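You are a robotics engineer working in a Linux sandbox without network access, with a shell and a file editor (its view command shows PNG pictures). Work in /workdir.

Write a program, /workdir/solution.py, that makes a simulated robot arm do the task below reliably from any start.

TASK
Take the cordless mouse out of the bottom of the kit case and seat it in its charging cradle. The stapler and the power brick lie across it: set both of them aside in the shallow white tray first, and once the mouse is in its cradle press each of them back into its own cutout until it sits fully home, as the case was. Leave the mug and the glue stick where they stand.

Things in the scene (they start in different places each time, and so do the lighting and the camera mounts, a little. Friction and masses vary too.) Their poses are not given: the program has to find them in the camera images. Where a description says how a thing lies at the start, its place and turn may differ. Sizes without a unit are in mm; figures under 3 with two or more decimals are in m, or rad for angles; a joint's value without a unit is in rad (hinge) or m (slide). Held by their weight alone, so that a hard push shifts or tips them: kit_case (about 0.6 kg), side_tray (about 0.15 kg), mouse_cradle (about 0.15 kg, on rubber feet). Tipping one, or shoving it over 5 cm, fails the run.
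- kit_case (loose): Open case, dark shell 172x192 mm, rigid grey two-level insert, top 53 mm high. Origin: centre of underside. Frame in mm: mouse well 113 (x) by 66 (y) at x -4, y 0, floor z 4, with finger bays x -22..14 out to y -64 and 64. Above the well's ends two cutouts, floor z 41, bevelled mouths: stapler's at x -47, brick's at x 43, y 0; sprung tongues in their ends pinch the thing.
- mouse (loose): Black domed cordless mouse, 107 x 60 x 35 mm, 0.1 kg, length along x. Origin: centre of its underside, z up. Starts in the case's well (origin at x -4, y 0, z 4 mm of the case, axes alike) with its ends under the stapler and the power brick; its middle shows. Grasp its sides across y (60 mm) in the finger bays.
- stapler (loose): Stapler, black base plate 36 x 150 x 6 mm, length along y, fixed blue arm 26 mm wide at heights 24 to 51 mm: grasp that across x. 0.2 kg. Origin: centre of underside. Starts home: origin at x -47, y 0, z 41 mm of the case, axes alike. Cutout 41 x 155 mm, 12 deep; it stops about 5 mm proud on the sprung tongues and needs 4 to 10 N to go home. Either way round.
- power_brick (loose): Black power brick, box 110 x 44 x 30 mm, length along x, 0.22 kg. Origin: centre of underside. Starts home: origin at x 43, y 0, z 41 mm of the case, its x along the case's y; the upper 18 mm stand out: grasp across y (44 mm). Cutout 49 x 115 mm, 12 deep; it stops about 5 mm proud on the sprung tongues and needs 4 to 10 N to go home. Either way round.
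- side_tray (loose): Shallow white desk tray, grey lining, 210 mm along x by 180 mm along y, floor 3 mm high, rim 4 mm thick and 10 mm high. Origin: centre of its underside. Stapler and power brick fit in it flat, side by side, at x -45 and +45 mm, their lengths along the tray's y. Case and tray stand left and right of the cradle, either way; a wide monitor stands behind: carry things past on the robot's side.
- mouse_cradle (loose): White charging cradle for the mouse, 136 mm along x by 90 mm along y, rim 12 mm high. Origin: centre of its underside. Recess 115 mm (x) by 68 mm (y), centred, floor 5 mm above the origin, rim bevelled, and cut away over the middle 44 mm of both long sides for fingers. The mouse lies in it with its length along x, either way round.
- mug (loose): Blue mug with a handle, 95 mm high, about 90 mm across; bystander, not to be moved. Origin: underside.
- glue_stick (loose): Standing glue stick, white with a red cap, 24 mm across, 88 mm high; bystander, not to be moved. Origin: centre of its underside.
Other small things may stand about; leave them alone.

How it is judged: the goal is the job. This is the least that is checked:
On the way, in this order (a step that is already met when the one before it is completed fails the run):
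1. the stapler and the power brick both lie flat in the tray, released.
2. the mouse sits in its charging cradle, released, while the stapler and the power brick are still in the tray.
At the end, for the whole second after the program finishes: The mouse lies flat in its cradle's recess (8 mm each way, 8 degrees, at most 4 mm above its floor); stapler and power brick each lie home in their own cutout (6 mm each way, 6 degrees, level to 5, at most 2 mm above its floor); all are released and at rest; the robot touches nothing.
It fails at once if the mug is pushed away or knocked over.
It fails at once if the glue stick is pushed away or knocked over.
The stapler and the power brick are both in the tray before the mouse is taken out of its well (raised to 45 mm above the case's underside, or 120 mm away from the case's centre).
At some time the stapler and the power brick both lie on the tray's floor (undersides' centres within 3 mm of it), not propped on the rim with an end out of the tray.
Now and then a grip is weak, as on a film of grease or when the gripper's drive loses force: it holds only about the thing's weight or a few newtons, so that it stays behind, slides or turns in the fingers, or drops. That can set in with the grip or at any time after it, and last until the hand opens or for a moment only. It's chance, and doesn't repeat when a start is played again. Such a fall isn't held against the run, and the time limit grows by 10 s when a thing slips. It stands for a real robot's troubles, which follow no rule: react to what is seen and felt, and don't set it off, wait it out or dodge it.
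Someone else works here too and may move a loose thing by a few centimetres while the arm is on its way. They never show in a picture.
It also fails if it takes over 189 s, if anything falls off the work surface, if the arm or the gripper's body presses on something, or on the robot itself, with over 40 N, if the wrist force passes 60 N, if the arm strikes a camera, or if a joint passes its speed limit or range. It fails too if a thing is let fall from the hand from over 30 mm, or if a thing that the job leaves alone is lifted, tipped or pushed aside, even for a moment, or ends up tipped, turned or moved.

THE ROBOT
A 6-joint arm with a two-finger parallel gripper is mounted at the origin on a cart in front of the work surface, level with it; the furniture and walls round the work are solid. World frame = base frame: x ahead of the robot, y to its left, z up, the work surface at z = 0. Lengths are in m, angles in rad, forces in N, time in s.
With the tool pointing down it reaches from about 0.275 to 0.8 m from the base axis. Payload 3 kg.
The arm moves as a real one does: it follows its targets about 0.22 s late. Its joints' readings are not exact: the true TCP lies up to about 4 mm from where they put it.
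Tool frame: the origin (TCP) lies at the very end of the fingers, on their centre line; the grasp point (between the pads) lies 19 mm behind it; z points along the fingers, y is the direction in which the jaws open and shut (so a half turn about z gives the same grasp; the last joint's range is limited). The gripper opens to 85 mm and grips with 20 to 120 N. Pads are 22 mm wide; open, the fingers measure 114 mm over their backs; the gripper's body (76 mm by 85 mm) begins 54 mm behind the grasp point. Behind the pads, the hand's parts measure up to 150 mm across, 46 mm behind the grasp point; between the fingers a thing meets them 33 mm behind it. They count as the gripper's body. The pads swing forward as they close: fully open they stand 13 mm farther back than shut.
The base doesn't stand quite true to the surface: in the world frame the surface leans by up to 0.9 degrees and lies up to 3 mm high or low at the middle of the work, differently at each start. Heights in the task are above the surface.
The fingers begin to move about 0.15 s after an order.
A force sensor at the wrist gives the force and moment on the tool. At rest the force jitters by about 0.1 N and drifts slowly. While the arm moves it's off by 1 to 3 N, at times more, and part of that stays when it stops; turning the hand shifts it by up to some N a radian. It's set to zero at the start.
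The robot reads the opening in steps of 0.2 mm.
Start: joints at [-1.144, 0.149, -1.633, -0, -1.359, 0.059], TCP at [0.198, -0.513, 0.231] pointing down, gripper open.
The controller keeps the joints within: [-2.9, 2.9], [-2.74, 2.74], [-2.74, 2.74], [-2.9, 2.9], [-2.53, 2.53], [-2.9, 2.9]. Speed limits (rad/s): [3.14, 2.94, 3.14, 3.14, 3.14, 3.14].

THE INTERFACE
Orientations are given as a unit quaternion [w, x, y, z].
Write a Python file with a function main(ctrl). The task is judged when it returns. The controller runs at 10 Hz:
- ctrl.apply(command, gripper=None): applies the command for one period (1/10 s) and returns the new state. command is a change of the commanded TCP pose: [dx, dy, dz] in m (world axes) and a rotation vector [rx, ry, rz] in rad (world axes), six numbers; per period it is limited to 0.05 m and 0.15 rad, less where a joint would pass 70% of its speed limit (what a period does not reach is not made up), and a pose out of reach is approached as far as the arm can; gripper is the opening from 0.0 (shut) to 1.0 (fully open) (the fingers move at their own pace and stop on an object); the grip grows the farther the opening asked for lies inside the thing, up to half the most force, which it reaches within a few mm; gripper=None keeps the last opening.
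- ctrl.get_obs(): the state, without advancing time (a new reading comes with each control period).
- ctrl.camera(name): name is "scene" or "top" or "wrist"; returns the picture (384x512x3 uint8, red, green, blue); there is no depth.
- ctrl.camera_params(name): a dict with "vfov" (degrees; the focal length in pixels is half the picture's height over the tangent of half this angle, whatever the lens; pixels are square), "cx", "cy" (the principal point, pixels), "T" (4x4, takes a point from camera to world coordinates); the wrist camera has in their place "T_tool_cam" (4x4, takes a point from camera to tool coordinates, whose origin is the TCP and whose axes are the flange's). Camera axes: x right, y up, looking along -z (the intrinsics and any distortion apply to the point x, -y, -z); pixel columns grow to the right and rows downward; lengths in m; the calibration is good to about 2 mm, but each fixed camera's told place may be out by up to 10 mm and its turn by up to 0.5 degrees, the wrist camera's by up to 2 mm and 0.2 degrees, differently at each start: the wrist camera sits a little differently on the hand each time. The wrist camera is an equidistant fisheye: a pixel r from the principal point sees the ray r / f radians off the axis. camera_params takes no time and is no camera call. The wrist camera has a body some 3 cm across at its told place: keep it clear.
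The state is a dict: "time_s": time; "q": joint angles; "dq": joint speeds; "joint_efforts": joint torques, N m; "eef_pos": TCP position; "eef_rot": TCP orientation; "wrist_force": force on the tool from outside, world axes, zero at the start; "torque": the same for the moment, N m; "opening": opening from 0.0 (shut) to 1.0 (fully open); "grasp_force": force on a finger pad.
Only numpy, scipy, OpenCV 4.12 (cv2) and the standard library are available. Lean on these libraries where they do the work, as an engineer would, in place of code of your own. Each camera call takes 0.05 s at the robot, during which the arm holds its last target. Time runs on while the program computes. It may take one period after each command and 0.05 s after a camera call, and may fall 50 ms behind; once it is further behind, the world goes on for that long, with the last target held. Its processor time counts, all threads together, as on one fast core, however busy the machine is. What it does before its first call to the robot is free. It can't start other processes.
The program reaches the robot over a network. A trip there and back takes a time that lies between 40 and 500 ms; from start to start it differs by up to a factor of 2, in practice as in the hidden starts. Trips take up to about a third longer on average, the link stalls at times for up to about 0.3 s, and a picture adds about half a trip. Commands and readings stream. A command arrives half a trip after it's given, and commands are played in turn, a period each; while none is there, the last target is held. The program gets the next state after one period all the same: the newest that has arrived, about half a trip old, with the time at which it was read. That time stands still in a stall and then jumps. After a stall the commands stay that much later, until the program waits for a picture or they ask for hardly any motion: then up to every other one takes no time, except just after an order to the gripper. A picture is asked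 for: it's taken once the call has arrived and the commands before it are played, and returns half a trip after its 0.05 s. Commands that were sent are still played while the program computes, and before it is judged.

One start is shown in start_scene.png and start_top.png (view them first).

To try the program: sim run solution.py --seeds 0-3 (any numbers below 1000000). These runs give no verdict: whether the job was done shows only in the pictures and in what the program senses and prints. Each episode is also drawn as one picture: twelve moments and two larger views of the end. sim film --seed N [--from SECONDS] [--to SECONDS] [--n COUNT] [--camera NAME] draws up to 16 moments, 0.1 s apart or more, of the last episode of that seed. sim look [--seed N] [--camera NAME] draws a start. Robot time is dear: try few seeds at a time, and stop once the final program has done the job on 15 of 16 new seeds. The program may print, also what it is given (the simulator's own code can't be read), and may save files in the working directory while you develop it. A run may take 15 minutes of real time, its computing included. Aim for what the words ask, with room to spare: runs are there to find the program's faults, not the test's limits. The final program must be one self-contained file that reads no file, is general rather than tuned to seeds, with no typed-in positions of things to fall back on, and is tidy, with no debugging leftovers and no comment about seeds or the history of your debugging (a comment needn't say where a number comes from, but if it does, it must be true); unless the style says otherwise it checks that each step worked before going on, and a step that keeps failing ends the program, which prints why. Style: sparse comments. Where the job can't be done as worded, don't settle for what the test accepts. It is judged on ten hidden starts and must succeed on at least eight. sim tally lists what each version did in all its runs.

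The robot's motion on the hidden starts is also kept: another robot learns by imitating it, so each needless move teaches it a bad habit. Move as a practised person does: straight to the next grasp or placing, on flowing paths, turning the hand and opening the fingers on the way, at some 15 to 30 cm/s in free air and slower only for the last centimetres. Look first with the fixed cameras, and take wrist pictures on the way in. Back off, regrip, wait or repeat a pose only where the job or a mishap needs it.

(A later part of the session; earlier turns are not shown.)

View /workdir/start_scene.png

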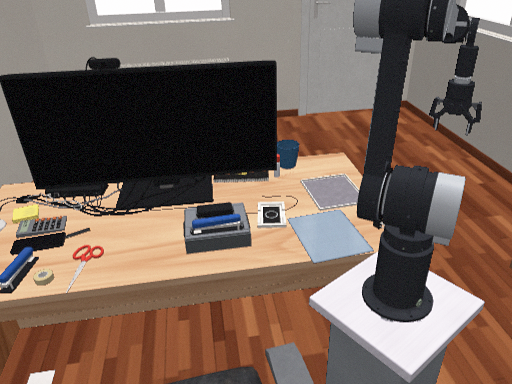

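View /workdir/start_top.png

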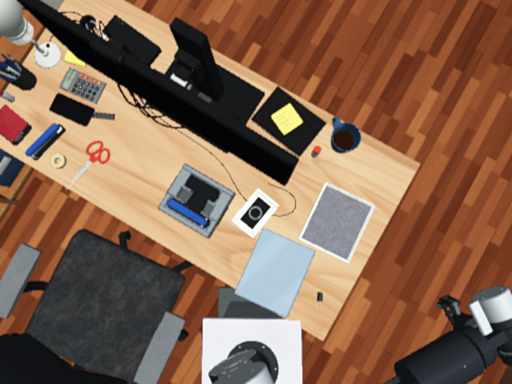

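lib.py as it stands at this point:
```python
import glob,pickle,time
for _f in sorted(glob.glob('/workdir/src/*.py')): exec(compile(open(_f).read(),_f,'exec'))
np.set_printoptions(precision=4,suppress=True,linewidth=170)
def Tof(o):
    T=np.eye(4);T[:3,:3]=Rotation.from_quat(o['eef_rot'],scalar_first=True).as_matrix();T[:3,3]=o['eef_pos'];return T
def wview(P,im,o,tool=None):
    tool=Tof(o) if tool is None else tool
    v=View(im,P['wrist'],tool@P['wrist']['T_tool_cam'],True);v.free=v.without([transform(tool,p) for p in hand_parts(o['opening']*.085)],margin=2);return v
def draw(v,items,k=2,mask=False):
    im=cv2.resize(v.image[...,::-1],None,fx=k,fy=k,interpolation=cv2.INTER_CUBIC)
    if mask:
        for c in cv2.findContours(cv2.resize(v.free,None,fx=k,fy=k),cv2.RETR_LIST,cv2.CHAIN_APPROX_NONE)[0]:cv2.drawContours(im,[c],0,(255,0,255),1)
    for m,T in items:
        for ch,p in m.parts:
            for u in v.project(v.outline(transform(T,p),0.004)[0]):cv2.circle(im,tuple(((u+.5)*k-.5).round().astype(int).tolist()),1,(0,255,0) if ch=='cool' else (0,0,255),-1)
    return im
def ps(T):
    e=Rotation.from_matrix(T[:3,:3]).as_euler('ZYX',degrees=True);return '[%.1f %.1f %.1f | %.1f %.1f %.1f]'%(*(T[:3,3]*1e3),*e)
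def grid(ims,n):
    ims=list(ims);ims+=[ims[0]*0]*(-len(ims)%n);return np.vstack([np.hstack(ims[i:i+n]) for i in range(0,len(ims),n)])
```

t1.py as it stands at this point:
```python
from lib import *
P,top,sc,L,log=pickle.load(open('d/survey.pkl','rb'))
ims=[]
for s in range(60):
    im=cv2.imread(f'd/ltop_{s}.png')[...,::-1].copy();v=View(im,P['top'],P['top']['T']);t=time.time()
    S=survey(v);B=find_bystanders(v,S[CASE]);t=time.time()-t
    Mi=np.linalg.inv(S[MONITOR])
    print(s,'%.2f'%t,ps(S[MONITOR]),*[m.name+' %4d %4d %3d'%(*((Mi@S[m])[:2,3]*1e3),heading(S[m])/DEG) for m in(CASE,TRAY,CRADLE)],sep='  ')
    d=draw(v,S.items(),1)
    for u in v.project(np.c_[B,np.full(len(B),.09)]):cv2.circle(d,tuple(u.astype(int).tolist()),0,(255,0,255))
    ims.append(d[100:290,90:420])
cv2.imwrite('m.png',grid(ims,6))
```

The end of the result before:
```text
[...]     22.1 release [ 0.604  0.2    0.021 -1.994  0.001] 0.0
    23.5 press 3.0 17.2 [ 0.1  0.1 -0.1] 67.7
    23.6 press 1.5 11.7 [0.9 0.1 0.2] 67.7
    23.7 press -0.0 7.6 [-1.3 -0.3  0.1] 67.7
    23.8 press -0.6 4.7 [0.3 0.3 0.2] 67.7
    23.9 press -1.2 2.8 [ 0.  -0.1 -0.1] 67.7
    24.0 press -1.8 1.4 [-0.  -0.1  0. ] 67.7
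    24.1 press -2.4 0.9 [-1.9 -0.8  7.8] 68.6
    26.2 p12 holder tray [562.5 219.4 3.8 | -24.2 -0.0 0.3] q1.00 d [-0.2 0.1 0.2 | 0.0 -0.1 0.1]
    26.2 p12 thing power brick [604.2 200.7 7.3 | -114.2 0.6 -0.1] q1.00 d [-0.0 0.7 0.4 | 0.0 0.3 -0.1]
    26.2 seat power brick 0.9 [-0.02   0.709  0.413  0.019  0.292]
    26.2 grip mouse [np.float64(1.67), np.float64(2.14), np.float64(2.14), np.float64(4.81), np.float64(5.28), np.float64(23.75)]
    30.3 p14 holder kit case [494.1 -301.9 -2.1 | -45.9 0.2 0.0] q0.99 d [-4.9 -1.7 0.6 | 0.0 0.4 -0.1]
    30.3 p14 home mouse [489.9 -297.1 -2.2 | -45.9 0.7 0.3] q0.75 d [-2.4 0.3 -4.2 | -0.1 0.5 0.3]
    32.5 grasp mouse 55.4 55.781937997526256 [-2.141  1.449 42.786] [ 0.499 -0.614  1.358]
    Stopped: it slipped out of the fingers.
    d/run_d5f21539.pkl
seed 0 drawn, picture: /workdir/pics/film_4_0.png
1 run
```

```bash
cd /workdir; cat > show.py <<'E'
from lib import *
import sys
R=pickle.load(open(sys.argv[1],'rb')) if False else None
class U(pickle.Unpickler):
    def find_class(s,m,n): return super().find_class(m,n)
R=U(open(sys.argv[1],'rb')).load()
a,b=float(sys.argv[2]),float(sys.argv[3])
c=R['pics'][0][2]['eef_pos'].copy()
for cmd,g,o in R['obs']:
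    c=c+cmd[:3]
    if a<=o['time_s']<=b: print('%.2f'%o['time_s'],(c*1e3).round(1),(o['eef_pos']*1e3).round(1),o['wrist_force'].round(1),o['torque'].round(2),'w%.1f'%(o['opening']*85),'f%.0f'%o['grasp_force'],'' if g is None else 'G%.0f'%(g*85))
E
cat > pics.py <<'E'
from lib import *
import sys
R=pickle.load(open(sys.argv[1],'rb'));P=R['P']
M={m.name:m for m in(CASE,TRAY,CRADLE,STAPLER,BRICK,MOUSE)}
sel=[int(x) for x in sys.argv[2].split(',')] if len(sys.argv)>2 else range(len(R['pics']))
ims=[]
for i in sel:
    n,im,o,_=R['pics'][i]
    v=wview(P,im,o) if n=='wrist' else View(im,P[n],P[n]['T'])
    items={a[1]:(M[a[1]],a[2]) for t,k,a in R['notes'] if k==i and len(a)==5 and getattr(a[2],'shape',0)==(4,4)}
    d=draw(v,items.values(),2 if len(sel)<=4 else 1,True);cv2.putText(d,'p%d %.1f'%(i,o['time_s']),(3,14),0,.5,(255,255,255));ims.append(d)
cv2.imwrite('m.png',grid(ims,2 if len(sel)<=4 else 4))
E
f=d/run_d5f21539.pkl; python3 show.py $f 3.3 6.3; echo;  python3 show.py $f 10.8 12;echo; python3 show.py $f 17.4 19.8; echo; python3 show.py $f 31.3 34; python3 pics.py $f 4,6,10,14
cat > t5.py <<'E'
from lib import *
import sys
R=pickle.load(open(sys.argv[1],'rb'));P=R['P']
M={m.name:m for m in(CASE,TRAY,CRADLE,STAPLER,BRICK,MOUSE)}
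for t,k,a in R['notes']:
    if a[0]=='holder':
        _,im,o,j=R['pics'][k-1];v=wview(P,im,o);T,q=v.fit(M[a[1]],a[2],(10,10,6,.4,.4,5))
        prev=R['obs'][j-1][2];nx=R['obs'][j][2]
        print(k,a[1],'err',(T-a[2])[:3,3]*1e3,'%.2f'%((heading(T)-heading(a[2]))/DEG),'t',prev['time_s'],o['time_s'],nx['time_s'],'v',(nx['eef_pos']-prev['eef_pos'])/(nx['time_s']-prev['time_s'])*1e3, 'left',(R['pics'][k][2]['eef_pos']-o['eef_pos'])*1e3)
E
python3 t5.py $f
```

View /workdir/m.png

```text
3.56 [ 473.2 -274.6  110.1] [ 473.7 -274.8  113.5] [ 0.5 -0.6  0. ] [-0.03 -0.02  0.  ] w46.0 f0 
3.67 [ 472.1 -274.   101.6] [ 473.8 -274.8  113.5] [ 0.5 -0.5 -0.1] [-0.   -0.02  0.01] w46.0 f0 
3.76 [ 470.5 -273.1   88.6] [ 474.2 -275.5  113.1] [ 0.5 -0.6  0.2] [-0.01 -0.01  0.01] w46.0 f0 
3.87 [ 469.5 -272.5   77.9] [ 476.3 -276.5  111.2] [ 1.  -0.6  0.7] [-0.01 -0.03  0.01] w46.0 f0 
3.96 [ 469.4 -272.5   70.3] [ 476.  -276.4  104.2] [ 0.5 -0.1  0.3] [-0.03 -0.03  0.01] w46.0 f0 
4.07 [ 469.4 -272.5   65.8] [ 472.7 -274.7   91.2] [ 0.5 -0.9  1. ] [-0.01  0.   -0.01] w46.0 f0 
4.17 [ 469.4 -272.5   61.2] [ 470.7 -273.7   80.7] [ 0.3 -1.5 -0.3] [-0. -0. -0.] w46.0 f0 
4.27 [ 469.4 -272.5   58.4] [ 470.  -273.4   73.2] [ 0.8 -1.1  0.1] [-0.01 -0.02  0.  ] w46.0 f0 
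4.36 [ 469.4 -272.5   58.4] [ 469.9 -273.3   68.1] [ 0.3 -0.6 -0.7] [-0.03 -0.01 -0.01] w46.0 f0 
4.46 [ 469.4 -272.5   58.4] [ 469.8 -273.2   63.7] [ 0.9 -0.3 -0.4] [-0.03 -0.02  0.01] w46.0 f0 G14
4.57 [ 469.4 -272.5   58.4] [ 469.8 -272.5   60.7] [ 0.7 -0.4 -0.3] [-0.02 -0.02  0.01] w46.0 f0 
4.67 [ 469.4 -272.5   58.4] [ 469.9 -272.5   59.8] [ 0.4 -0.8 -0.4] [-0.03 -0.01 -0.  ] w40.2 f0 
4.77 [ 469.4 -272.5   58.4] [ 470.  -272.4   59.5] [ 0.3 -0.7 -0.1] [-0.01 -0.   -0.  ] w25.4 f0 
4.86 [ 469.4 -272.5   58.4] [ 470.1 -272.5   59.6] [-2.9  1.  17.7] [0.18 0.46 0.  ] w22.4 f59 
4.97 [ 469.4 -272.5   58.4] [ 470.1 -272.5   59.6] [-2.8  1.  17.8] [0.16 0.46 0.01] w22.4 f59 
5.07 [ 469.4 -272.5   61.8] [ 470.1 -272.5   59.6] [-2.9  0.9 17.7] [0.18 0.45 0.01] w22.4 f59 
5.16 [ 469.4 -272.5   68.6] [ 470.1 -272.5   59.6] [-3.   0.9 17.7] [ 0.18  0.46 -0.  ] w22.4 f59 
5.25 [ 469.4 -272.5   75.8] [ 470.1 -272.5   59.6] [-2.9  0.8 17.7] [0.18 0.46 0.01] w22.4 f59 
5.37 [ 469.4 -272.5   88. ] [ 470.  -272.4   59.7] [ 4.2 -2.9  5.4] [-0.57 -0.77 -0.01] w22.4 f58 
5.46 [ 469.4 -272.5  102.7] [ 467.8 -271.3   61.2] [ 1.3 -1.  -7.2] [-0.07 -0.29  0.03] w22.4 f59 
5.57 [ 468.7 -269.4  114.2] [ 465.1 -270.    69.6] [-0.7 -0.8 -3. ] [-0.01  0.04  0.  ] w22.4 f59 
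5.66 [ 466.2 -259.9  120.8] [ 466.9 -270.8   82.8] [ 0.9 -0.2 -2.3] [-0.02 -0.02  0.  ] w22.4 f60 
5.77 [ 460.8 -238.6  121.6] [ 468.5 -271.7   99.2] [ 1.6 -1.4 -1.8] [-0.03 -0.05 -0.  ] w22.4 f60 
5.86 [ 454.7 -212.1  121.6] [ 467.8 -269.9  110.3] [-0.2 -2.  -2.7] [-0.09  0.05  0.  ] w22.4 f60 
5.97 [ 449.4 -185.4  121.6] [ 468.5 -260.1  120.8] [ 2.5 -1.8 -0. ] [-0.13 -0.08 -0.  ] w22.4 f60 
6.07 [ 445.2 -158.6  121.6] [ 463.8 -240.8  123.4] [ 0.4 -0.1 -1.7] [-0.07 -0.02 -0.  ] w22.4 f60 
6.17 [ 442.2 -131.6  121.6] [ 458.2 -217.   124.5] [-0.4 -1.5 -1.5] [-0.03 -0.01  0.01] w22.4 f60 
6.27 [ 440.6 -104.5  121.6] [ 453.1 -191.3  125.2] [-1.3 -1.5 -2.3] [-0.02  0.   -0.  ] w22.4 f60 

10.80 [523.  237.6  24.4] [523.  237.5  26.9] [ 0.1 -0.4 -2.2] [ 0.01 -0.02 -0.01] w22.4 f60 
10.91 [523.  237.6  23.8] [523.1 237.5  26.3] [ 0.3 -0.7 -0.4] [ 0.02 -0.02 -0.  ] w22.4 f60 
11.00 [523.  237.6  23.2] [523.2 237.6  26. ] [-2.  -0.4  7.4] [0.09 0.28 0.01] w22.4 f61 
11.11 [523.  237.6  26. ] [523.2 237.6  26. ] [-3.7 -0.3 13.3] [ 0.11  0.52 -0.01] w22.4 f62 
11.21 [523.  237.6  26. ] [523.1 237.6  26. ] [-5.   0.1 18.4] [0.15 0.72 0.01] w22.4 f62 G42
11.31 [523.  237.6  26. ] [523.2 237.6  26. ] [-5.1  0.1 18.4] [ 0.16  0.72 -0.01] w22.4 f62 
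11.41 [523.  237.6  26. ] [523.1 237.5  25.8] [ 1.  -0.6 -0.6] [-0.01 -0.04 -0.  ] w27.0 f0 
11.51 [523.  237.6  26. ] [523.1 237.5  25.8] [ 0.5 -0.3 -0.3] [-0.01 -0.01 -0.  ] w41.1 f0 
11.61 [523.  237.6  28.8] [523.1 237.5  25.8] [ 0.3 -0.3 -0.1] [-0.01 -0.02  0.02] w42.0 f0 
11.69 [523.  237.6  37.2] [523.1 237.5  25.8] [ 0.3 -0.1 -0. ] [ 0.   -0.02  0.01] w42.0 f0 
11.80 [523.  237.6  49.8] [523.1 237.5  25.8] [ 0.5 -0.1  0. ] [ 0.   -0.02  0.01] w42.0 f0 
11.91 [523.  237.6  58.2] [522.1 236.9  26.8] [ 1.1 -0.2 -0.3] [ 0.01 -0.02 -0.  ] w42.0 f0 
12.00 [523.  237.6  61. ] [519.9 235.8  32.7] [ 0.7 -1.  -1.1] [-0.01 -0.02 -0.01] w42.0 f0 

17.43 [ 528.3 -335.1   62.5] [ 532.1 -337.9   90.1] [ 0.2 -0.4  0.2] [-0.01 -0.01 -0.01] w64.0 f0 
17.53 [ 528.3 -335.1   58. ] [ 532.2 -337.9   82.7] [ 1.   0.1 -1.3] [-0.03 -0.02 -0.  ] w64.0 f0 
17.62 [ 528.3 -335.1   53.5] [ 529.9 -336.6   73.7] [ 0.6  0.6 -1. ] [-0.   -0.    0.01] w64.0 f0 
17.73 [ 528.3 -335.1   50.7] [ 528.6 -335.9   65.2] [-0.1 -0.1 -0.3] [-0.   -0.01 -0.01] w64.0 f0 
17.82 [ 528.3 -335.1   50.7] [ 528.5 -335.8   60. ] [ 0.9 -0.5  0.1] [-0.02 -0.01 -0.  ] w64.0 f0 
17.93 [ 528.3 -335.1   50.7] [ 528.3 -335.8   55.4] [ 0.5 -0.1  0.3] [-0.02 -0.03 -0.  ] w64.0 f0 G32
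18.02 [ 528.3 -335.1   50.7] [ 528.2 -335.7   53.1] [ 0.4 -0.5 -0.1] [-0.   -0.04  0.01] w64.0 f0 
18.13 [ 528.3 -335.1   50.7] [ 528.2 -335.7   52. ] [ 0.4 -0.4 -0.1] [-0.03 -0.02 -0.  ] w59.3 f0 
18.23 [ 528.3 -335.1   50.7] [ 528.4 -335.9   51.8] [ 3.4 -5.6  6. ] [-1.23 -1.06 -0.  ] w44.8 f5 
18.32 [ 528.3 -335.1   50.7] [ 528.6 -335.9   52.1] [-3.4  2.5 33.1] [0.6  0.73 0.04] w42.5 f63 
18.43 [ 528.3 -335.1   50.7] [ 528.6 -336.    52.2] [-3.4  2.6 33.3] [0.6  0.75 0.04] w42.5 f63 
18.52 [ 528.3 -335.1   54.2] [ 528.6 -335.9   52.2] [-3.4  2.5 33.3] [0.6  0.73 0.03] w42.5 f63 
18.63 [ 528.3 -335.1   61.1] [ 528.6 -335.9   52.2] [-3.3  2.5 33. ] [0.6  0.72 0.05] w42.5 f63 
18.73 [ 528.3 -335.1   68.5] [ 528.6 -335.9   52.1] [-3.3  2.7 33.3] [0.6  0.73 0.04] w42.5 f63 
18.82 [ 528.3 -335.1   81.2] [ 528.5 -335.9   52.2] [ 4.  -2.6 12.9] [-0.41 -0.63  0.01] w42.5 f61 
18.93 [ 526.7 -332.5   93.1] [ 526.2 -334.5   53.4] [ 1.4 -0.3 -8.4] [-0.05 -0.15 -0.03] w42.5 f62 
19.02 [ 521.5 -324.3   99.9] [ 523.2 -332.8   59.5] [-0.7  0.2 -8.6] [ 0.15  0.08 -0.  ] w42.5 f62 
19.12 [ 509.8 -305.5  100.8] [ 524.2 -333.4   73.5] [-0.4 -1.9 -1.7] [-0.05 -0.03  0.01] w42.5 f62 
19.23 [ 495.1 -282.1  100.8] [ 525.2 -333.6   90.1] [-0.7 -1.2 -0.8] [-0.12 -0.03  0.01] w43.2 f30 
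19.33 [ 480.9 -258.4  100.8] [ 522.  -326.   100.1] [ 1.3 -2.6 -4.1] [-0.14 -0.15  0.  ] w42.3 f60 
19.43 [ 467.5 -234.2  100.8] [ 511.  -310.   102.5] [ 0.6 -0.7 -3. ] [-0.05 -0.02 -0.01] w42.0 f68 
19.53 [ 454.3 -209.9  100.8] [ 496.7 -287.3  103.6] [-0.2 -1.3 -2.5] [-0.03 -0.04  0.01] w42.0 f68 
19.62 [ 442.5 -185.   100.8] [ 484.9 -266.5  104.4] [ 0.4  0.5 -2.5] [-0.04 -0.02  0.  ] w42.0 f68 
19.73 [ 431.5 -159.6  100.8] [ 471.9 -242.8  104.8] [-0.7 -0.4 -2.3] [-0.03 -0.    0.01] w42.0 f68 

31.38 [ 491.3 -299.1   23.2] [ 491.5 -300.1   40. ] [-0.6 -0.  -0.3] [-0.    0.01  0.  ] w78.0 f0 
31.48 [ 491.3 -299.1   18.3] [ 491.4 -300.1   34.8] [-0.6  0.3  0.6] [0.   0.01 0.01] w78.0 f0 
31.57 [ 491.3 -299.1   13.4] [ 491.4 -300.1   30.2] [-0.4 -0.   0.4] [ 0.01  0.01 -0.01] w78.0 f0 
31.68 [ 491.3 -299.1    8.4] [ 491.3 -300.    24.7] [0.1 0.3 0.1] [ 0.    0.01 -0.01] w78.0 f0 
31.77 [ 491.3 -299.1    5.3] [ 491.4 -299.7   19.7] [0.  0.5 0.1] [ 0.01  0.01 -0.  ] w78.0 f0 
31.82 [ 491.3 -299.1    5.3] [ 491.4 -299.5   17.6] [0.3 0.4 0.3] [0.01 0.01 0.  ] w78.0 f0 
31.82 [ 491.3 -299.1    5.3] [ 491.4 -299.5   17.6] [0.3 0.4 0.3] [0.01 0.01 0.  ] w78.0 f0 G48
32.08 [ 491.3 -299.1    5.3] [ 491.2 -299.3    7.5] [-0.3  0.3  0.1] [-0.01  0.01  0.01] w78.0 f0 
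32.17 [ 491.3 -299.1    5.3] [ 491.2 -299.4    6.6] [-0.5  0.2  0.4] [ 0.01  0.01 -0.  ] w78.0 f0 
32.27 [ 491.3 -299.1    5.3] [ 491.4 -299.5    6.3] [-0.5  0.  -0.1] [-0.01  0.01  0.01] w68.8 f0 
32.38 [ 491.3 -299.1    5.3] [ 491.8 -299.7    6.7] [-3.   0.5 28.5] [0.38 0.71 0.01] w55.4 f60 
32.47 [ 491.3 -299.1    5.3] [ 491.8 -299.7    6.7] [-2.1  1.4 42.8] [ 0.39  0.4  -0.01] w55.4 f56 
32.58 [ 491.3 -299.1    8.7] [ 491.8 -299.7    6.7] [-2.1  1.5 42.7] [ 0.38  0.4  -0.  ] w55.4 f56 
32.67 [ 491.3 -299.1   15.6] [ 491.8 -299.7    6.7] [-2.1  1.5 42.7] [ 0.39  0.4  -0.01] w55.4 f56 
32.77 [ 491.3 -299.1   22.8] [ 491.8 -299.7    6.7] [-2.1  1.5 42.8] [ 0.39  0.39 -0.01] w55.4 f56 
32.87 [ 491.3 -299.1   35.2] [ 491.8 -299.7    6.7] [-1.8  1.3 41.7] [ 0.36  0.4  -0.02] w55.4 f56 
32.98 [ 491.3 -299.1   50. ] [ 491.2 -299.3    7.5] [ 0.  -0.2 -0.7] [-0.02 -0.02  0.01] w55.0 f63 
2 kit case err [ 5.3892  4.6078 -4.0938] -1.49 t 2.45 2.6667 2.7583 v [ 67.324   59.7291 -43.0147] left [ 7.2342  5.4805 -6.289 ]
4 tray err [-1.0738  0.546  -7.0199] 0.26 t 7.8583 8.0583 8.1667 v [ 21.6454  88.5139 -83.6799] left [  2.6454   8.8905 -10.6858]
6 tray err [2.18   1.0857 9.1172] 0.00 t 12.0 12.2083 12.3167 v [ 9.0181  4.6123 82.2407] left [1.3721 0.7214 8.0157]
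8 kit case err [ 4.8981 -8.4169 -2.0478] -0.19 t 15.975 16.1667 16.275 v [ 51.9553 -90.6634 -25.6422] left [ 3.7662 -7.425  -8.4652]
10 tray err [ 5.1272  9.2681 -2.6403] 0.23 t 21.5333 21.7417 21.8333 v [ 58.5241  98.0521 -28.4183] left [ 2.9909 10.4935 -7.1343]
12 tray err [2.3991 0.8277 9.0992] 0.00 t 25.2917 25.65 25.75 v [ 0.0762  0.038  72.4156] left [1.2834 0.4964 7.2644]
14 kit case err [ 3.7037 -9.7323 -3.1013] 0.80 t 29.2833 29.7333 29.8167 v [  58.8691 -152.5692  -29.7162] left [ 3.9527 -9.0524 -4.3883]
```

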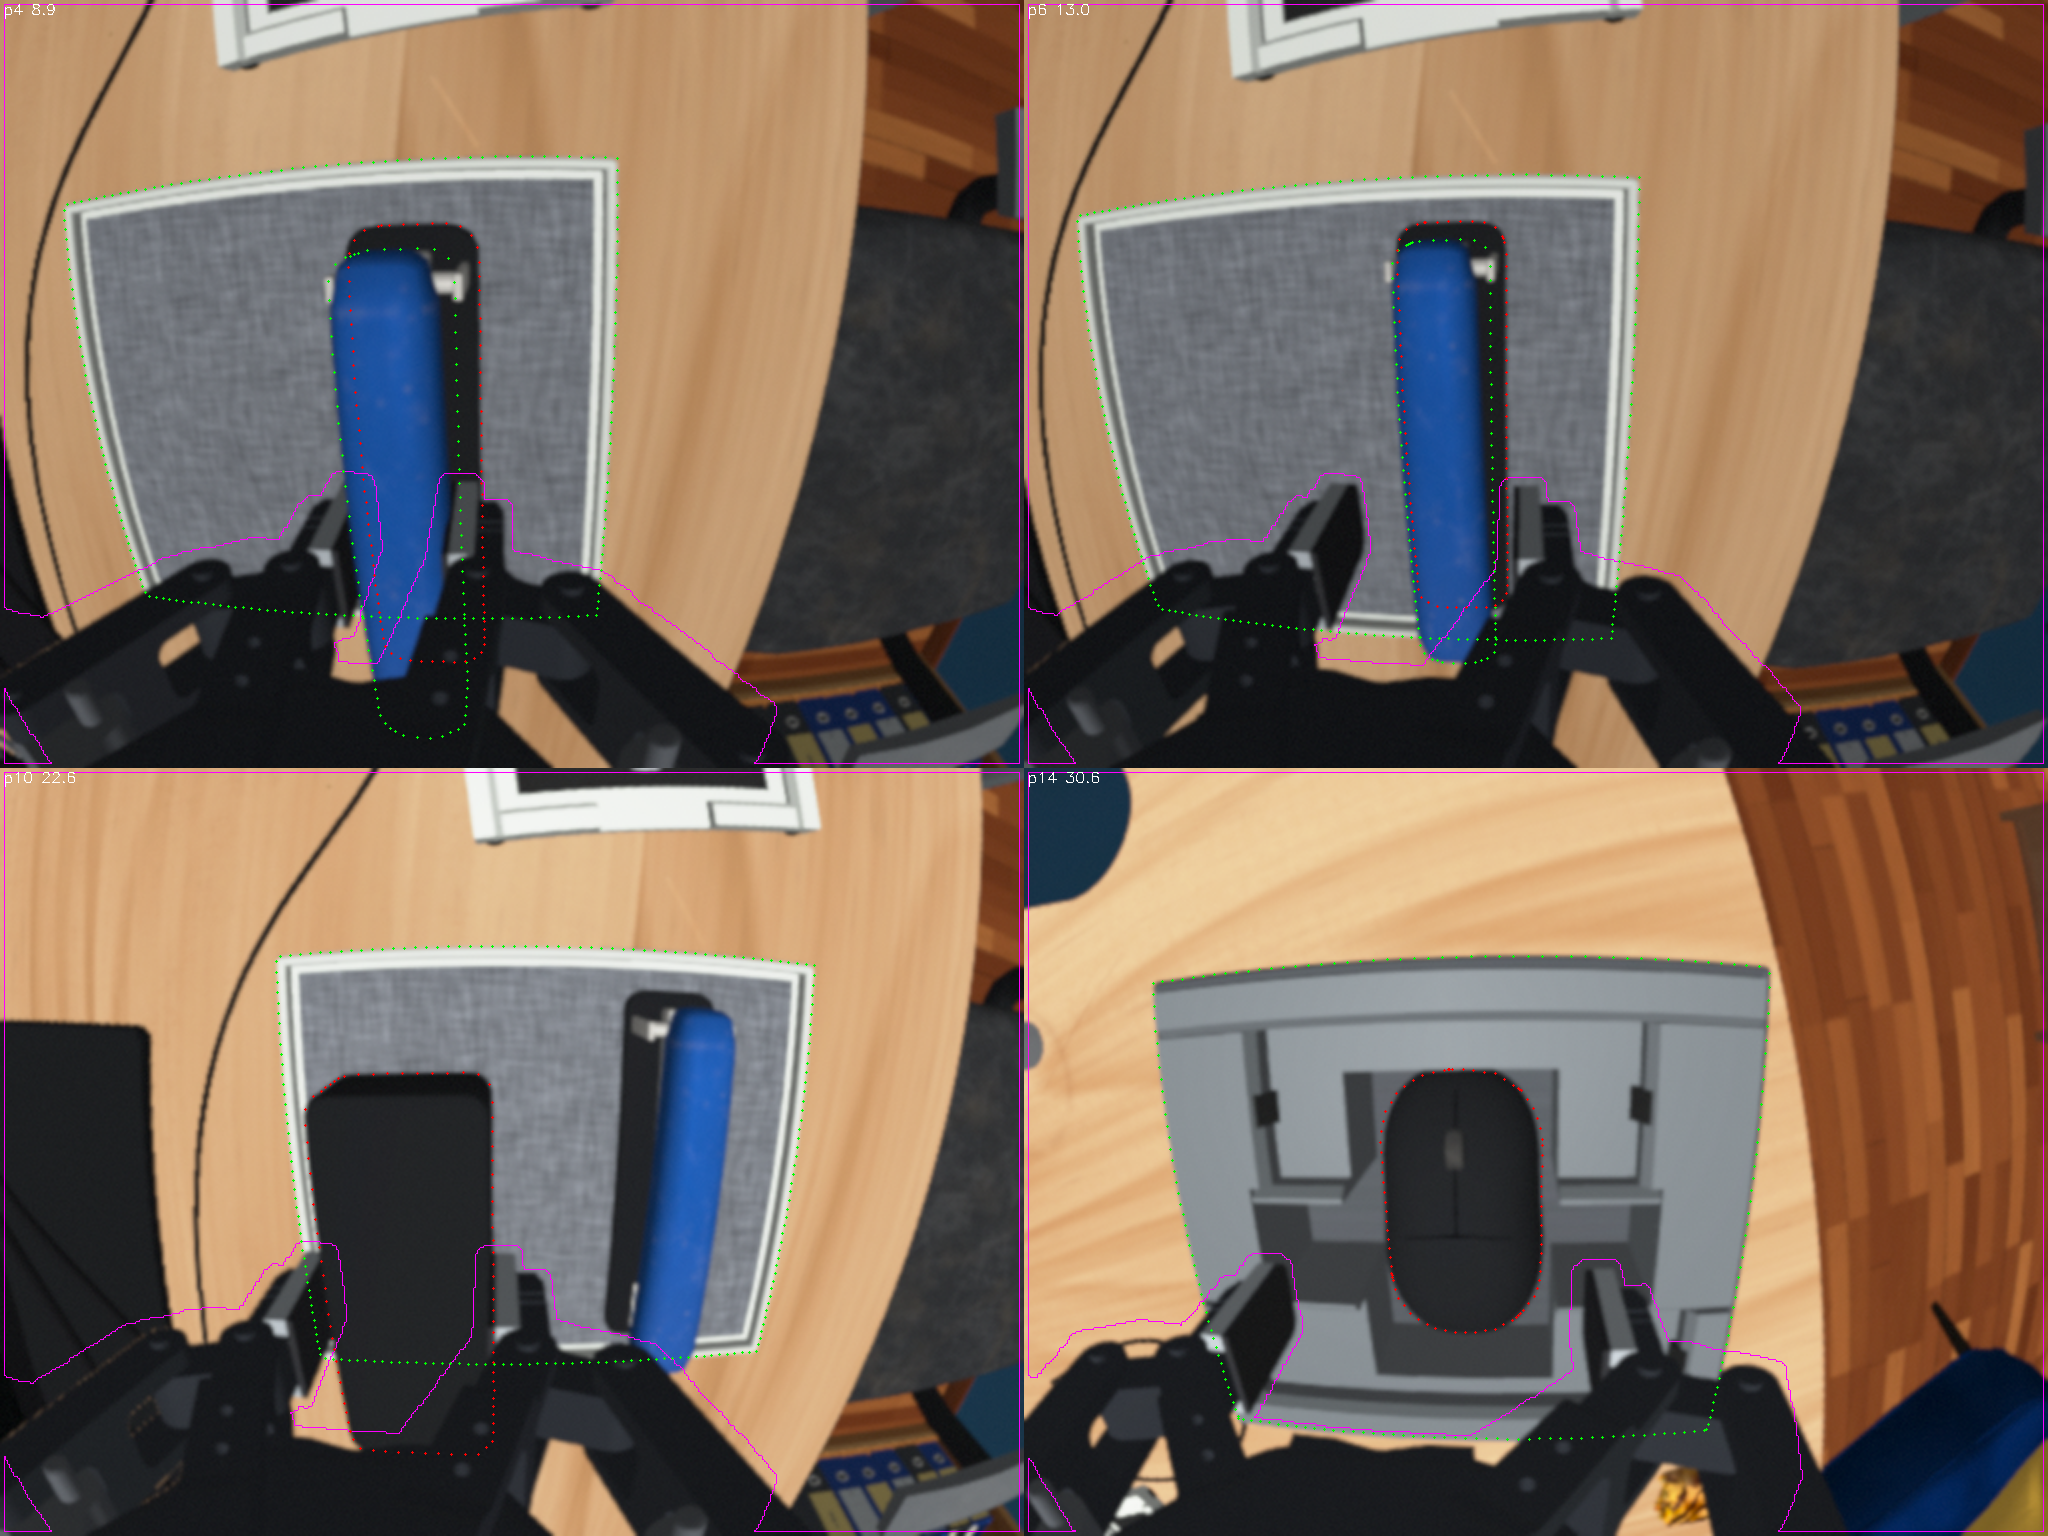

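```bash
cd /workdir; sim film --seed 0 --from 18.7 --to 19.4 --n 8 --camera wrist; cat > t6.py <<'E'
from lib import *
import sys
def fk(q):
    r=lambda a,v:twist(np.r_[0,0,0,np.array(a)*v])
    Z,Y=(0,0,1),(0,1,0)
    return frame((0,0,SHOULDER_HEIGHT),q[0])@frame((0,SHOULDER_SIDE,0),0,q[1])@frame((0,0,UPPER_ARM),0,-q[2])@frame((0,0,FOREARM),q[3])@frame((0,-WRIST_SIDE,0),0,-q[4])@frame((0,0,HAND),q[5]+np.pi)
R=pickle.load(open(sys.argv[1],'rb'));P=R['P']
M={m.name:m for m in(CASE,TRAY,CRADLE,STAPLER,BRICK,MOUSE)}
for t,k,a in R['notes']:
    if a[0]=='holder':
        _,im,o,j=R['pics'][k-1];v=wview(P,im,o);T,q=v.fit(M[a[1]],a[2],(10,10,6,.4,.4,5))
        vel=(fk(o['q']+o['dq']*.01)-fk(o['q']))[:3,3]*100;e=(T-a[2])[:3,3]
        print(k,abs(fk(o['q'])-Tof(o)).max().round(5),e*1e3,vel*1e3,e@vel/(vel@vel))
# joint dynamics
T=Tof(R['pics'][0][2]);C=[];Q=[];tt=[]
for cmd,g,o in R['obs']:
    T=T.copy();T[:3,3]+=cmd[:3];T[:3,:3]=Rotation.from_rotvec(cmd[3:]).as_matrix()@T[:3,:3];C.append(hand_pose(T));Q.append(o['q']);tt.append(o['time_s'])
C=solve_arm(np.array(C))[0];Q=np.array(Q);tt=np.array(tt)
for a,b in((3.4,4.7),(4.9,6),(11.5,12.6)):
  for i in np.nonzero((tt>a)&(tt<b))[0]:print('%.2f'%tt[i],((C[i]-C[tt>a][0])*1e3)[[1,2,4]].round(1),((Q[i]-C[tt>a][0])*1e3)[[1,2,4]].round(1))
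  print()
E
python3 t6.py d/run_d5f21539.pkl
```

```text
picture: /workdir/pics/part_0_0.png
2 6e-05 [ 5.3892  4.6078 -4.0938] [ 45.1774  39.2756 -27.4776] 0.12375755896820922
4 5e-05 [-1.0738  0.546  -7.0199] [ 18.8996  68.8318 -74.2001] 0.05076691646037161
6 5e-05 [2.18   1.0857 9.1172] [17.7374  9.1425 75.8424] 0.12033046623609665
8 6e-05 [ 4.8981 -8.4169 -2.0478] [ 40.3598 -62.8832 -24.1496] 0.1259120843089173
10 5e-05 [ 5.1272  9.2681 -2.6403] [ 34.487   70.9562 -29.039 ] 0.12891852275582025
12 5e-05 [2.3991 0.8277 9.0992] [18.062   6.2544 70.5592] 0.12921985950164633
14 6e-05 [ 3.7037 -9.7323 -3.1013] [ 28.6427 -69.4957 -22.5436] 0.13840717713815487
3.56 [0. 0. 0.] [-2.2  4.6 -7.3]
3.67 [  7.1 -10.3  17.6] [-2.2  4.6 -7.1]
3.76 [ 18.6 -25.2  44.4] [-1.4  4.6 -4.9]
3.87 [ 30.  -35.5  66.3] [2.  4.4 4.7]
3.96 [ 40.1 -40.1  81.1] [ 8.2 -3.4 20.4]
4.07 [ 46.5 -42.7  90.1] [ 19.  -19.2  42.3]
4.17 [ 53.  -45.2  99. ] [ 29.6 -30.   60.7]
4.27 [ 57.  -46.6 104.4] [ 38.6 -36.   75. ]
4.36 [ 57.  -46.6 104.4] [ 45.2 -39.6  85.4]
4.46 [ 57.  -46.6 104.4] [ 51.  -42.5  94.2]
4.57 [ 57.  -46.6 104.4] [ 54.7 -44.3  99.4]
4.67 [ 57.  -46.6 104.4] [ 56.  -45.  101.5]

4.97 [0. 0. 0.] [-0.8  1.5 -1.9]
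5.07 [-4.8  1.7 -6.6] [-0.8  1.5 -2. ]
5.16 [-14.5   5.5 -19.9] [-0.8  1.5 -1.9]
5.25 [-24.3   9.7 -34. ] [-0.7  1.5 -2. ]
5.37 [-40.5  17.4 -58. ] [-0.9  1.5 -2.4]
5.46 [-59.1  27.7 -86.8] [ -3.9   1.2 -11.8]
5.57 [ -78.3   30.2 -108.5] [-17.5   3.6 -34.5]
5.66 [-102.8   15.9 -118.7] [-34.4  12.9 -55.9]
5.77 [-140.9  -26.  -114.8] [-56.2  23.3 -81.7]
5.86 [-184.   -74.2 -109.7] [-75.7  24.6 -99.5]
5.97 [-223.8 -117.3 -106.4] [-104.7   13.6 -109.4]

11.51 [0. 0. 0.] [ 1.   0.7 -0.6]
11.61 [-4.2  0.9 -5.1] [ 1.   0.7 -0.6]
11.69 [-16.5   4.  -20.6] [ 1.   0.7 -0.6]
11.80 [-34.5   9.3 -43.8] [ 1.1  0.7 -0.6]
11.91 [-46.1  13.3 -59.4] [-0.7  0.6 -5.5]
12.00 [-49.9  14.8 -64.7] [-10.9   0.6 -21.5]
12.32 [-49.9  14.8 -64.7] [-47.2  12.9 -60.8]
12.42 [-49.9  14.8 -64.7] [-48.8  13.9 -64. ]
12.52 [-49.9  14.8 -64.7] [-49.2  14.5 -65.3]
```

View /workdir/pics/part_0_0.png

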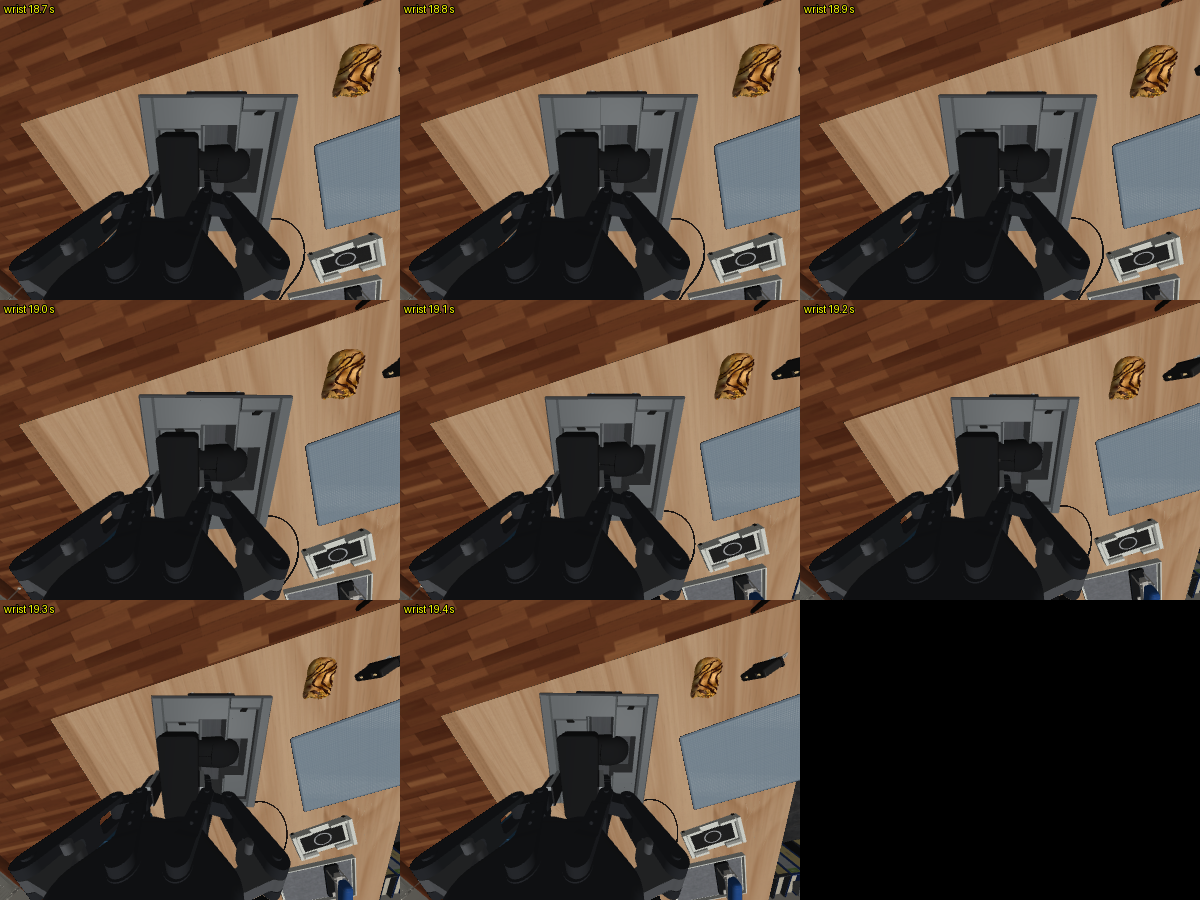

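```bash
cd /workdir; cat > cal.py <<'E'
from lib import *
from scipy.optimize import least_squares
def loft(*stations):
    a=np.linspace(0,2*np.pi,16,endpoint=False);c,s=(np.sign(f)*abs(f)**.5 for f in(np.cos(a),np.sin(a)))
    return np.vstack([np.c_[np.full(16,x),w/2*c,(lo+hi)/2+(hi-lo)/2*s] for x,w,lo,hi in stations])*MM
def polydist(v,pts,e):
    r=v.outline(pts,0.002)[0];uv=v.project(r);d=np.roll(uv,-1,0)-uv;L=(d*d).sum(1)+1e-9
    t=np.clip(((e[:,None]-uv)*d).sum(2)/L,0,1);D=e[:,None]-uv-t[...,None]*d;n=np.linalg.norm(D,axis=2);k=n.argmin(1);i=np.arange(len(e))
    sg=np.sign((uv[:,0]*d[:,1]-uv[:,1]*d[:,0]).sum())
    return n[i,k]*np.sign(d[k,0]*D[i,k,1]-d[k,1]*D[i,k,0])*sg
def calib(m,build,p0,sig,data,its=4):
    p0=np.array(p0,float);p=p0.copy();n=len(p);X=np.zeros((len(data),6))
    for it in range(its):
        m.parts=build(p);E=[]
        for (v,T,s),x in zip(data,X):
            T=T@twist(x*np.repeat((MM,DEG),3));e=[]
            for i,part in enumerate(m.parts):
                fr=v.without([transform(T,m.parts[0][1])],margin=2) if i else v.free
                a=v.edges(Model('',[part],0,[]),T,[9,6,4,3,3,3][it],fr);e.append(a[2][a[3]])
            E.append(e)
        def f(z):
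            parts=build(z[:n]);r=[(z[:n]-p0)/sig]
            for (v,T,s),x,e in zip(data,z[n:].reshape(-1,6),E):
                T=T@twist(x*np.repeat((MM,DEG),3));r.append(x/np.array(s))
                for (c,pts),ee in zip(parts,e):
                    if len(ee):d=polydist(v,transform(T,pts),ee);r.append(np.sign(d)*np.sqrt(np.log1p(d*d)))
            return np.concatenate(r)
        def jac(z):
            r=f(z);return np.column_stack([(f(z+e*.1)-r)/.1 for e in np.eye(len(z))])
        r=least_squares(f,np.r_[p,X.ravel()],jac,max_nfev=4);p=r.x[:n];X=r.x[n:].reshape(-1,6);print(p.round(1).tolist(),np.median(abs(r.fun)))
    m.parts=build(p);print(X.round(1))
    return [(v,T@twist(x*np.repeat((MM,DEG),3))) for (v,T,s),x in zip(data,X)]
E
cat > cal1.py <<'E'
from cal import *
data=[];tight=(.5,.5,.3,.1,.1,.2)
P,top,sc,L,log=pickle.load(open('d/survey.pkl','rb'))
for i in (1,2,3,4):
    v=wview(P,*L[i]);T,q=v.fit(CASE,frame((.5017,-.3062,-.003),-46.1*DEG),(10,10,6,.4,.4,5));data.append((v,T@IN_CASE[STAPLER],tight))
R=pickle.load(open('d/run_d5f21539.pkl','rb'))
for k in (2,):
    v=wview(P,*R['pics'][k][1:3]);T,q=v.fit(CASE,frame((.5017,-.3062,-.003),-46.1*DEG),(10,10,6,.4,.4,5));data.append((v,T@IN_CASE[STAPLER],tight))
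for k in (6,10):
    v=wview(P,*R['pics'][k][1:3]);T,q=v.fit(TRAY,frame((.5627,.219,.004),-24.2*DEG),(10,10,6,.4,.4,5));data.append((v,T@IN_TRAY[STAPLER],(2,2,.3,.1,.1,2)))
def build(p):return [('cool',loft(*p[:16].reshape(4,4))),('dark',stack((p[16],p[17],0,p[18]),(p[16],p[17],6,p[18])))]
out=calib(STAPLER,build,[-72,16,38,49,-62,26,35,52,52,26,30,46,69,18,30,42,150,36,9],np.array([3]*16+[.5,.5,3]),data)
cv2.imwrite('m.png',grid([draw(v,[(STAPLER,T)])[100:700,150:750] for v,T in out],4))
E
OMP_NUM_THREADS=1 python3 cal1.py
```

View /workdir/m.png

```text
[-70.7, 19.3, 34.6, 42.3, -60.6, 26.1, 27.7, 37.7, 54.1, 22.6, 31.0, 47.9, 70.2, 16.5, 31.3, 49.9, 150.0, 35.5, 7.8] 0.2608429533005482
[-70.9, 18.8, 34.7, 42.1, -61.3, 26.1, 26.3, 43.9, 57.2, 22.3, 31.0, 47.8, 70.3, 15.7, 32.8, 49.4, 150.0, 35.4, 7.6] 0.16337418728798772
[-70.9, 18.4, 35.5, 42.2, -61.2, 26.1, 26.3, 44.1, 58.1, 22.2, 31.1, 47.9, 70.4, 15.7, 33.6, 49.2, 149.9, 35.3, 7.5] 0.15467768968307494
[-70.8, 18.5, 36.0, 42.3, -61.3, 26.1, 26.3, 44.1, 58.0, 22.2, 31.0, 47.9, 70.3, 15.7, 33.4, 49.3, 150.0, 35.3, 7.5] 0.144426533025491
[[-0.1 -0.1  0.1 -0.  -0.   0. ]
 [-0.1 -0.5  0.1  0.  -0.  -0.2]
 [ 0.2 -1.2  0.3  0.   0.   0.1]
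 [ 0.  -0.4  0.1 -0.  -0.   0. ]
 [ 0.2 -0.2  0.1 -0.   0.  -0. ]
 [-0.   0.4 -0.2  0.   0.   0.1]
 [-0.2  0.3 -0.1 -0.  -0.  -0.2]]
```

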